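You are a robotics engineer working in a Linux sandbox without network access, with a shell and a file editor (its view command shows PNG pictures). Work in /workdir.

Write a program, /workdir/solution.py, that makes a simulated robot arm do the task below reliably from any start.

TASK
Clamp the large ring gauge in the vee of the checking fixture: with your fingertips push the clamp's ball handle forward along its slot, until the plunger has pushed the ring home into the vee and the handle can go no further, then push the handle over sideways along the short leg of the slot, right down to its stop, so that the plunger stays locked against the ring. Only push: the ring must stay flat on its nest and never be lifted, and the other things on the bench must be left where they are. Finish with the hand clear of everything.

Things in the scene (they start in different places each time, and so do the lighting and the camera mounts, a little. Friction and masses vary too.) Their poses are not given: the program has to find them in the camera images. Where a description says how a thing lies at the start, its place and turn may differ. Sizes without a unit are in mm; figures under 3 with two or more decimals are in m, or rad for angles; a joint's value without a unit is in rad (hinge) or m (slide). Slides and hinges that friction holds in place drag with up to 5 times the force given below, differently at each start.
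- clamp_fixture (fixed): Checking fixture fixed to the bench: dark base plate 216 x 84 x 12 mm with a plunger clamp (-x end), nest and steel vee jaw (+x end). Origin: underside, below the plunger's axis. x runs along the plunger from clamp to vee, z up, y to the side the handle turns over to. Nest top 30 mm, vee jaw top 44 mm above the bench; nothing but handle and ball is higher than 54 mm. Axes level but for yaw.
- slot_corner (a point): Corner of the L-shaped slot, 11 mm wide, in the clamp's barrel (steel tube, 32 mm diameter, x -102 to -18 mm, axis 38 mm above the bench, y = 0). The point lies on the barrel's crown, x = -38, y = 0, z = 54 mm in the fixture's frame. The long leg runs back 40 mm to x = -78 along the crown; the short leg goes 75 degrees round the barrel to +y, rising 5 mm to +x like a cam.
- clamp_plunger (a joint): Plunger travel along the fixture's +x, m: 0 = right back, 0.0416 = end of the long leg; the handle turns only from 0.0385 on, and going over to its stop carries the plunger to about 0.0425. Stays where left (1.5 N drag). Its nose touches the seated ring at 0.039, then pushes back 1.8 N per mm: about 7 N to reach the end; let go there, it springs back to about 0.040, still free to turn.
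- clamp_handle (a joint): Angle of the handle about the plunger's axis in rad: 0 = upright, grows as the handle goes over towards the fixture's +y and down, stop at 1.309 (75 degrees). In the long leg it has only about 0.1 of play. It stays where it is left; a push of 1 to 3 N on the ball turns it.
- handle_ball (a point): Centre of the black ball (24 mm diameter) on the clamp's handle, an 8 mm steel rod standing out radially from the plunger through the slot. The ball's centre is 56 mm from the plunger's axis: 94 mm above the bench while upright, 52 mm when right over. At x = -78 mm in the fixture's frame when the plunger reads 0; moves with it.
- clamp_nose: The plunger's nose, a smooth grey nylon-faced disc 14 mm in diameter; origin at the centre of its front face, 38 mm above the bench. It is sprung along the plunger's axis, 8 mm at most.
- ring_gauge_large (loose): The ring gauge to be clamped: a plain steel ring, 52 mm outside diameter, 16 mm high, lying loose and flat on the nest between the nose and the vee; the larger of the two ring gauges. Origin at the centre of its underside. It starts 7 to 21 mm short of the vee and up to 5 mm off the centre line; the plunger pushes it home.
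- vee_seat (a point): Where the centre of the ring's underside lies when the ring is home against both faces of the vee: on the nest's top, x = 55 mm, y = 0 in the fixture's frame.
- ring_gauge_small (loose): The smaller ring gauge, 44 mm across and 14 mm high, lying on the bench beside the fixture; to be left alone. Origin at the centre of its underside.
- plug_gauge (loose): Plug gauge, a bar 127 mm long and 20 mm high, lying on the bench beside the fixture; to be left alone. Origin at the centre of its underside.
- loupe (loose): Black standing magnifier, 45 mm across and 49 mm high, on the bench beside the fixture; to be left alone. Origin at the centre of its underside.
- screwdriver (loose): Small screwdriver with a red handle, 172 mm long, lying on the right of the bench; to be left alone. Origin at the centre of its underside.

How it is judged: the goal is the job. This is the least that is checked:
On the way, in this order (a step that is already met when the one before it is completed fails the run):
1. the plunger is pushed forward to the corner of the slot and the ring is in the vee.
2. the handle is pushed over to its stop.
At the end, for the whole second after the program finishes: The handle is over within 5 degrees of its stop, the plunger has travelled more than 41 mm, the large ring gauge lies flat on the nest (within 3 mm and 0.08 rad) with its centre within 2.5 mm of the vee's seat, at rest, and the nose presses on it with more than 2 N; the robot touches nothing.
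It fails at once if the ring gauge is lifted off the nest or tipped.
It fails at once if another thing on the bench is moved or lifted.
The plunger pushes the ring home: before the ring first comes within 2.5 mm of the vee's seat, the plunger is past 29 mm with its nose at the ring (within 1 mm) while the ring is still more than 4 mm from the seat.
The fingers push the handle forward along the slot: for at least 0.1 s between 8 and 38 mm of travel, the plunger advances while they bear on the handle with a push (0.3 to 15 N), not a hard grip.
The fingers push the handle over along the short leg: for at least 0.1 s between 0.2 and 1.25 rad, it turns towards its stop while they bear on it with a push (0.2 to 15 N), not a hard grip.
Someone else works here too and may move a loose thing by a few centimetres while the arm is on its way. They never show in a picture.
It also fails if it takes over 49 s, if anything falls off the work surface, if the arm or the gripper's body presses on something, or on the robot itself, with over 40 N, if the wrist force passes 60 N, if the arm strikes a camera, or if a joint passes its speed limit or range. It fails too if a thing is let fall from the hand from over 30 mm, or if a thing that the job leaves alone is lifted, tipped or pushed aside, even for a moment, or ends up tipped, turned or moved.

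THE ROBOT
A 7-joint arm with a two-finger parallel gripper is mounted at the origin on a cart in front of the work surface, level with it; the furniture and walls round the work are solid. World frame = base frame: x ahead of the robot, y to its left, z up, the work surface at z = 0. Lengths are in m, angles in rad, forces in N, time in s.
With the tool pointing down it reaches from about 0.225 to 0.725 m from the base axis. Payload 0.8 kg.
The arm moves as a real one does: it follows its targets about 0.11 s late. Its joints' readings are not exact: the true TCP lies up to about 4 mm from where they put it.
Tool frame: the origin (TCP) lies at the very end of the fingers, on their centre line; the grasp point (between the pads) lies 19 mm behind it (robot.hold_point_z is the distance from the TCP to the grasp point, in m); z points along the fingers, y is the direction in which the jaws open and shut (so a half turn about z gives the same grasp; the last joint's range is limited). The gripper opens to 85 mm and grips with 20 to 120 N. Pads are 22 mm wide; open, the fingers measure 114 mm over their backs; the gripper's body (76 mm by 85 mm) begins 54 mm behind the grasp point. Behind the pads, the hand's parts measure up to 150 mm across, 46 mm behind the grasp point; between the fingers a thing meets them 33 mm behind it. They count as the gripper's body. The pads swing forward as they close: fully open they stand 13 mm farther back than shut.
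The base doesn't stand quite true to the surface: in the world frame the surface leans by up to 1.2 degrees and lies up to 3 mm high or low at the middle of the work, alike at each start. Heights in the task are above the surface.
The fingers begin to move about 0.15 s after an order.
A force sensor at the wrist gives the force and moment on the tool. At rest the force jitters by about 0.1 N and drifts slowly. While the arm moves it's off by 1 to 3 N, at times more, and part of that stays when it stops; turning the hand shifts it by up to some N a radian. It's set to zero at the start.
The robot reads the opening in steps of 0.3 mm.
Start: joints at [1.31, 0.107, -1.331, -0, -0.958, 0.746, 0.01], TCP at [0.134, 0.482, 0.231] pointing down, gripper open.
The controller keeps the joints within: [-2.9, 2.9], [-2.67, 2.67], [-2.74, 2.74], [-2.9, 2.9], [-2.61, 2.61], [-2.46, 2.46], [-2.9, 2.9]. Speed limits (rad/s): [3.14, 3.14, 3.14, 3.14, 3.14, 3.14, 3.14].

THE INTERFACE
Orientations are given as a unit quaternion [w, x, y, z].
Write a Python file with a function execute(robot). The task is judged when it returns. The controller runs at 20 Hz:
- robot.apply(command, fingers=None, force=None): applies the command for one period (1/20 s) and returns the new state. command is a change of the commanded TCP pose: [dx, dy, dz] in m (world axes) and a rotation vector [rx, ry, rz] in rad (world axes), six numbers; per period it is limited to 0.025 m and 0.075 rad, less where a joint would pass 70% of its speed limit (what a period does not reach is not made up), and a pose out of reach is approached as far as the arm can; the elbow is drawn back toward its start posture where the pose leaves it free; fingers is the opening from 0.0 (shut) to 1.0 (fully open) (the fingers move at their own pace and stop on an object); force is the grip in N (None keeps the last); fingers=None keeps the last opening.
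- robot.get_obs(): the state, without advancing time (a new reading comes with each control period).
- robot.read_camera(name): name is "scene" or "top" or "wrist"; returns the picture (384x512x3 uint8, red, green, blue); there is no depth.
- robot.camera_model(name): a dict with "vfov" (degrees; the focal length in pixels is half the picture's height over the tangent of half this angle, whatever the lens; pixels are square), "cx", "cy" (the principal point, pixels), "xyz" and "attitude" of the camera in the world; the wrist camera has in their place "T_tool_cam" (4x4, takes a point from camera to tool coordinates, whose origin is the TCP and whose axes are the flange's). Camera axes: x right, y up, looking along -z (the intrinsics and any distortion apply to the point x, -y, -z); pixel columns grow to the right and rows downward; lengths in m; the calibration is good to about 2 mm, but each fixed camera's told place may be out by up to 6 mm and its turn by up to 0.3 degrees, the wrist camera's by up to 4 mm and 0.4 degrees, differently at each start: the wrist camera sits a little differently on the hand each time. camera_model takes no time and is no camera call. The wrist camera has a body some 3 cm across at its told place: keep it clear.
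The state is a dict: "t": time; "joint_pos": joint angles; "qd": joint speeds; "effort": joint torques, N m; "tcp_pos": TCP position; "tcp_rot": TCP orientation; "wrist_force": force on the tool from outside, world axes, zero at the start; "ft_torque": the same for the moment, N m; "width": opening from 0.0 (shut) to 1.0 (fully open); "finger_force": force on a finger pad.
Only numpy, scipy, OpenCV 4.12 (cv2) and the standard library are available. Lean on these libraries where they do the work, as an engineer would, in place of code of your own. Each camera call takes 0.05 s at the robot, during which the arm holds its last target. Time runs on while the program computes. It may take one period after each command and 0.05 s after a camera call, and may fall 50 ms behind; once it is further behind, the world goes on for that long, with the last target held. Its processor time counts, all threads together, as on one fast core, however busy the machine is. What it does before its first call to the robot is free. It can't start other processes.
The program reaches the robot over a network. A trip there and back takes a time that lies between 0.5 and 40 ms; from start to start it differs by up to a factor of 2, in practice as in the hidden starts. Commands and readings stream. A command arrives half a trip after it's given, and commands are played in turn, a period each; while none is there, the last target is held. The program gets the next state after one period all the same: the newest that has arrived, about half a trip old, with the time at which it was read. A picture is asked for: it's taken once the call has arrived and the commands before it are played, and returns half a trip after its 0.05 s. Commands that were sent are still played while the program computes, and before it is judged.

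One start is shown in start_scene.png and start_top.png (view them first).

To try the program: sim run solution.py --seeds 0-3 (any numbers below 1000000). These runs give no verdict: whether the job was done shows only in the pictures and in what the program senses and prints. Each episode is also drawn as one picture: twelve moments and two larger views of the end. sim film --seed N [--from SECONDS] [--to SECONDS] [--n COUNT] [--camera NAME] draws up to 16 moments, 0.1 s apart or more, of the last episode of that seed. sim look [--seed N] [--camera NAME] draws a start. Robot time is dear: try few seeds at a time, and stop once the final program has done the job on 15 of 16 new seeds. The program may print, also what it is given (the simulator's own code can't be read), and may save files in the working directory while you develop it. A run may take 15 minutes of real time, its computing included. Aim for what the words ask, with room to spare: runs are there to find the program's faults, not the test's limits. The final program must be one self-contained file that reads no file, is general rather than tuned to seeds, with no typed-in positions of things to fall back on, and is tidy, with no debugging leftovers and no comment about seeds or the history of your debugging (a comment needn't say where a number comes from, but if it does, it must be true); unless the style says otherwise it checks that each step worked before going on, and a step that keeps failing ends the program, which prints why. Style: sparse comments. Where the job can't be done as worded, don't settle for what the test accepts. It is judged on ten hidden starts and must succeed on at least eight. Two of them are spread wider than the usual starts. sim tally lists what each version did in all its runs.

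View /workdir/start_scene.png

View /workdir/start_top.png

```bash
cd /workdir; ls -la; sim --help; sim run --help; sim look --help; sim film --help; nproc; python3 -c "import cv2,scipy,numpy;print(cv2.__version__,scipy.__version__,numpy.__version__)"
```

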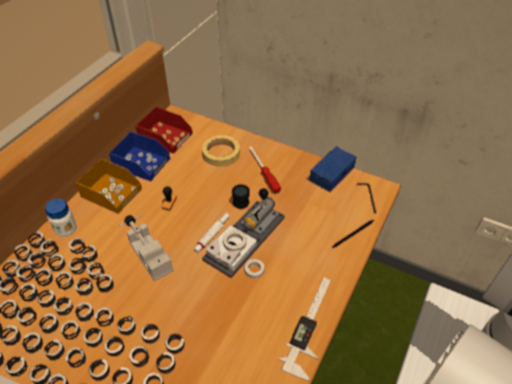

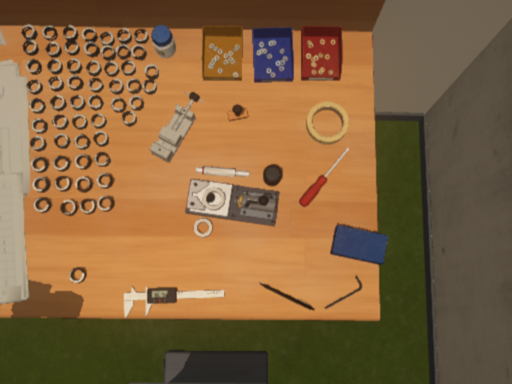

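```text
total 500
drwxr-xr-x  3 agent agent   4096 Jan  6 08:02 .
drwxr-xr-x 23 root  root    4096 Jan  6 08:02 ..
drwxr-xr-x  2 agent agent   4096 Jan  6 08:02 pics
-rw-r--r--  1 agent agent 262470 Jan  1  1970 start_scene.png
-rw-r--r--  1 agent agent 232775 Jan  1  1970 start_top.png
usage: sim [-h] {run,look,film,tally} ...

positional arguments:
  {run,look,film,tally}

options:
  -h, --help            show this help message and exit
usage: sim run [-h] [--seeds SEEDS] [--film] program

positional arguments:
  program

options:
  -h, --help     show this help message and exit
  --seeds SEEDS
  --film
usage: sim look [-h] [--seed SEED] [--camera CAMERA]

options:
  -h, --help       show this help message and exit
  --seed SEED
  --camera CAMERA
usage: sim film [-h] [--seed SEED] [--from START] [--to STOP] [--n N]
                [--camera CAMERA]

options:
  -h, --help       show this help message and exit
  --seed SEED
  --from START
  --to STOP
  --n N
  --camera CAMERA
4
4.12.0 1.16.1 2.3.5
```

```bash
cd /workdir; for s in 0 1 2 3 4 5 6 7; do sim look --seed $s --camera top; done; sim look --seed 0 --camera wrist; sim look --seed 0; ls pics; sim tally
```

```text
picture: /workdir/pics/look_1.png
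picture: /workdir/pics/look_2.png
picture: /workdir/pics/look_3.png
picture: /workdir/pics/look_4.png
picture: /workdir/pics/look_5.png
picture: /workdir/pics/look_6.png
picture: /workdir/pics/look_7.png
picture: /workdir/pics/look_8.png
picture: /workdir/pics/look_9.png
picture: /workdir/pics/look_10.png
look_1.png
look_10.png
look_2.png
look_3.png
look_4.png
look_5.png
look_6.png
look_7.png
look_8.png
look_9.png
no runs yet
```

```bash
cd /workdir; python3 -c "
import cv2,numpy as np
im=[cv2.imread(f'pics/look_{i}.png') for i in range(1,11)]
print([i.shape for i in im])
cv2.imwrite('m.png',np.vstack([np.hstack(im[i:i+3]) for i in (0,3,6)]))
"
```

View /workdir/m.png

```text
[(384, 512, 3), (384, 512, 3), (384, 512, 3), (384, 512, 3), (384, 512, 3), (384, 512, 3), (384, 512, 3), (384, 512, 3), (384, 512, 3), (384, 512, 3)]
```

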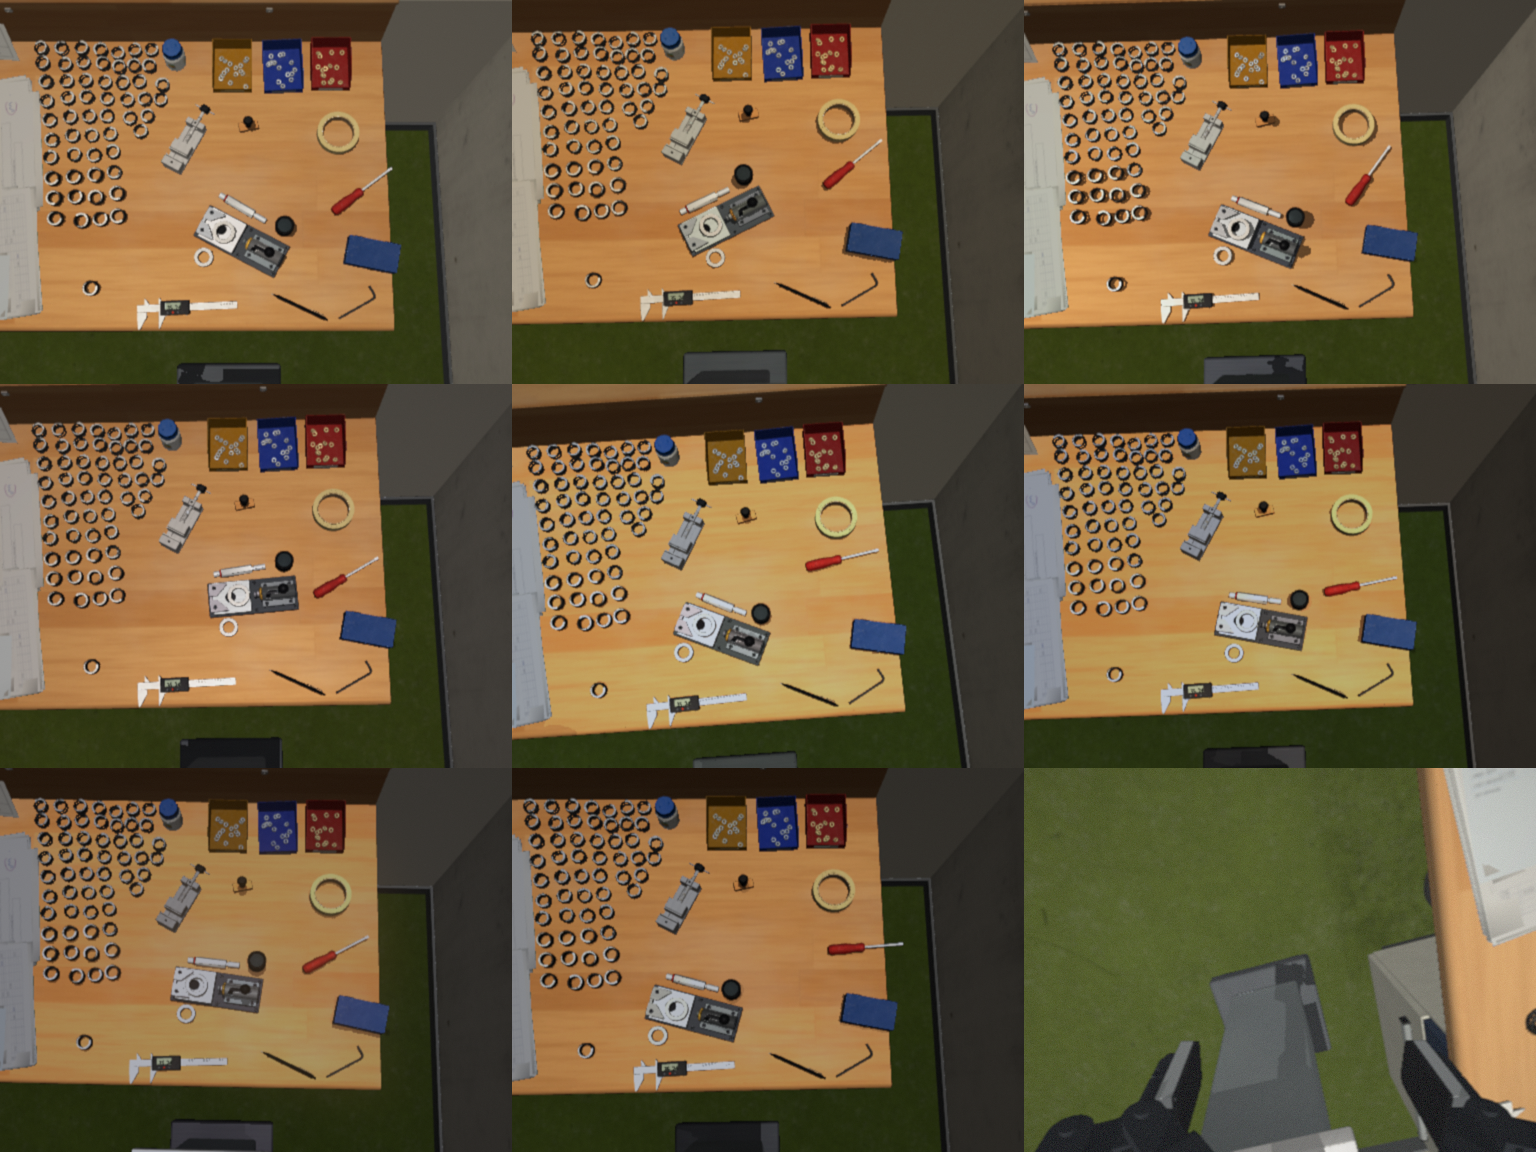

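```bash
cd /workdir; mkdir -p data; cat > probe0.py <<'E'
import numpy as np, pickle
def execute(robot):
    o=robot.get_obs(); print(o)
    for n in ("scene","top","wrist"): print(n, robot.camera_model(n))
    print([a for a in dir(robot) if not a.startswith('_')], robot.hold_point_z)
    pickle.dump({n:(robot.camera_model(n),robot.read_camera(n)) for n in ("scene","top","wrist")},open('/workdir/data/p0.pkl','wb'))
E
sim run probe0.py --seeds 0; ls data pics
```

```text
seed 0: ran (1.5 s)
  peaks (forces smoothed over 0.04 s; joint_speed as a share of its limit): {'wrist_N': 0.14, 'joint_speed': 0.0}
  printed:
    {'t': 0.0, 'joint_pos': array([ 1.31015831e+00,  1.06692635e-01, -1.34253151e+00,  1.26402704e-03,
           -9.60969447e-01,  7.46162667e-01,  1.01048692e-02]), 'qd': array([ 0.0016419 , -0.0007316 , -0.00150963,  0.00255299,  0.00143533,
            0.00170047,  0.00037108]), 'effort': array([-2.57312626e-01, -2.77732543e+01,  2.15238500e+01, -7.79451862e-01,
            1.74565522e+00,  8.45514523e-02,  8.23036347e-03]), 'tcp_pos': array([0.13185074, 0.47676553, 0.22549332]), 'tcp_rot': array([ 0.00403154,  0.79599659,  0.60525577, -0.00621526]), 'wrist_force': array([0., 0., 0.]), 'ft_torque': array([-0.00247151, -0.00159866, -0.00371754]), 'finger_force': 0.0, 'width': 1.0002927400468384}
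    scene {'vfov': 42.2736401831183, 'cx': 258.4136585013517, 'cy': 199.19648970839123, 'xyz': array([0.23730884, 0.53084774, 0.91096641]), 'attitude': array([-0.20248956, -0.08139073,  0.34882829,  0.91142326])}
    top {'vfov': 36.79622581282953, 'cx': 261.4869895460802, 'cy': 198.2909829327561, 'xyz': array([ 0.34034845, -0.10914975,  1.37325535]), 'attitude': array([-0.70224111, -0.06776857,  0.06975665,  0.70526509])}
    wrist {'vfov': 57.283627970878044, 'cx': 248.0292216568412, 'cy': 196.47414084682433, 'T_tool_cam': array([[ 2.28390044e-04,  9.45409781e-01,  3.25883865e-01,
             8.37248159e-02],
           [ 9.99999684e-01, -4.64002657e-04,  6.45268764e-04,
            -9.64107387e-03],
           [ 7.61254380e-04,  3.25883615e-01, -9.45409588e-01,
            -1.41963457e-01],
           [ 0.00000000e+00,  0.00000000e+00,  0.00000000e+00,
             1.00000000e+00]])}
    ['MotionError', 'apply', 'camera_model', 'get_obs', 'hold_point_z', 'read_camera'] 0.0187
1 run
data:
p0.pkl

pics:
look_1.png
look_10.png
look_2.png
look_3.png
look_4.png
look_5.png
look_6.png
look_7.png
look_8.png
look_9.png
```

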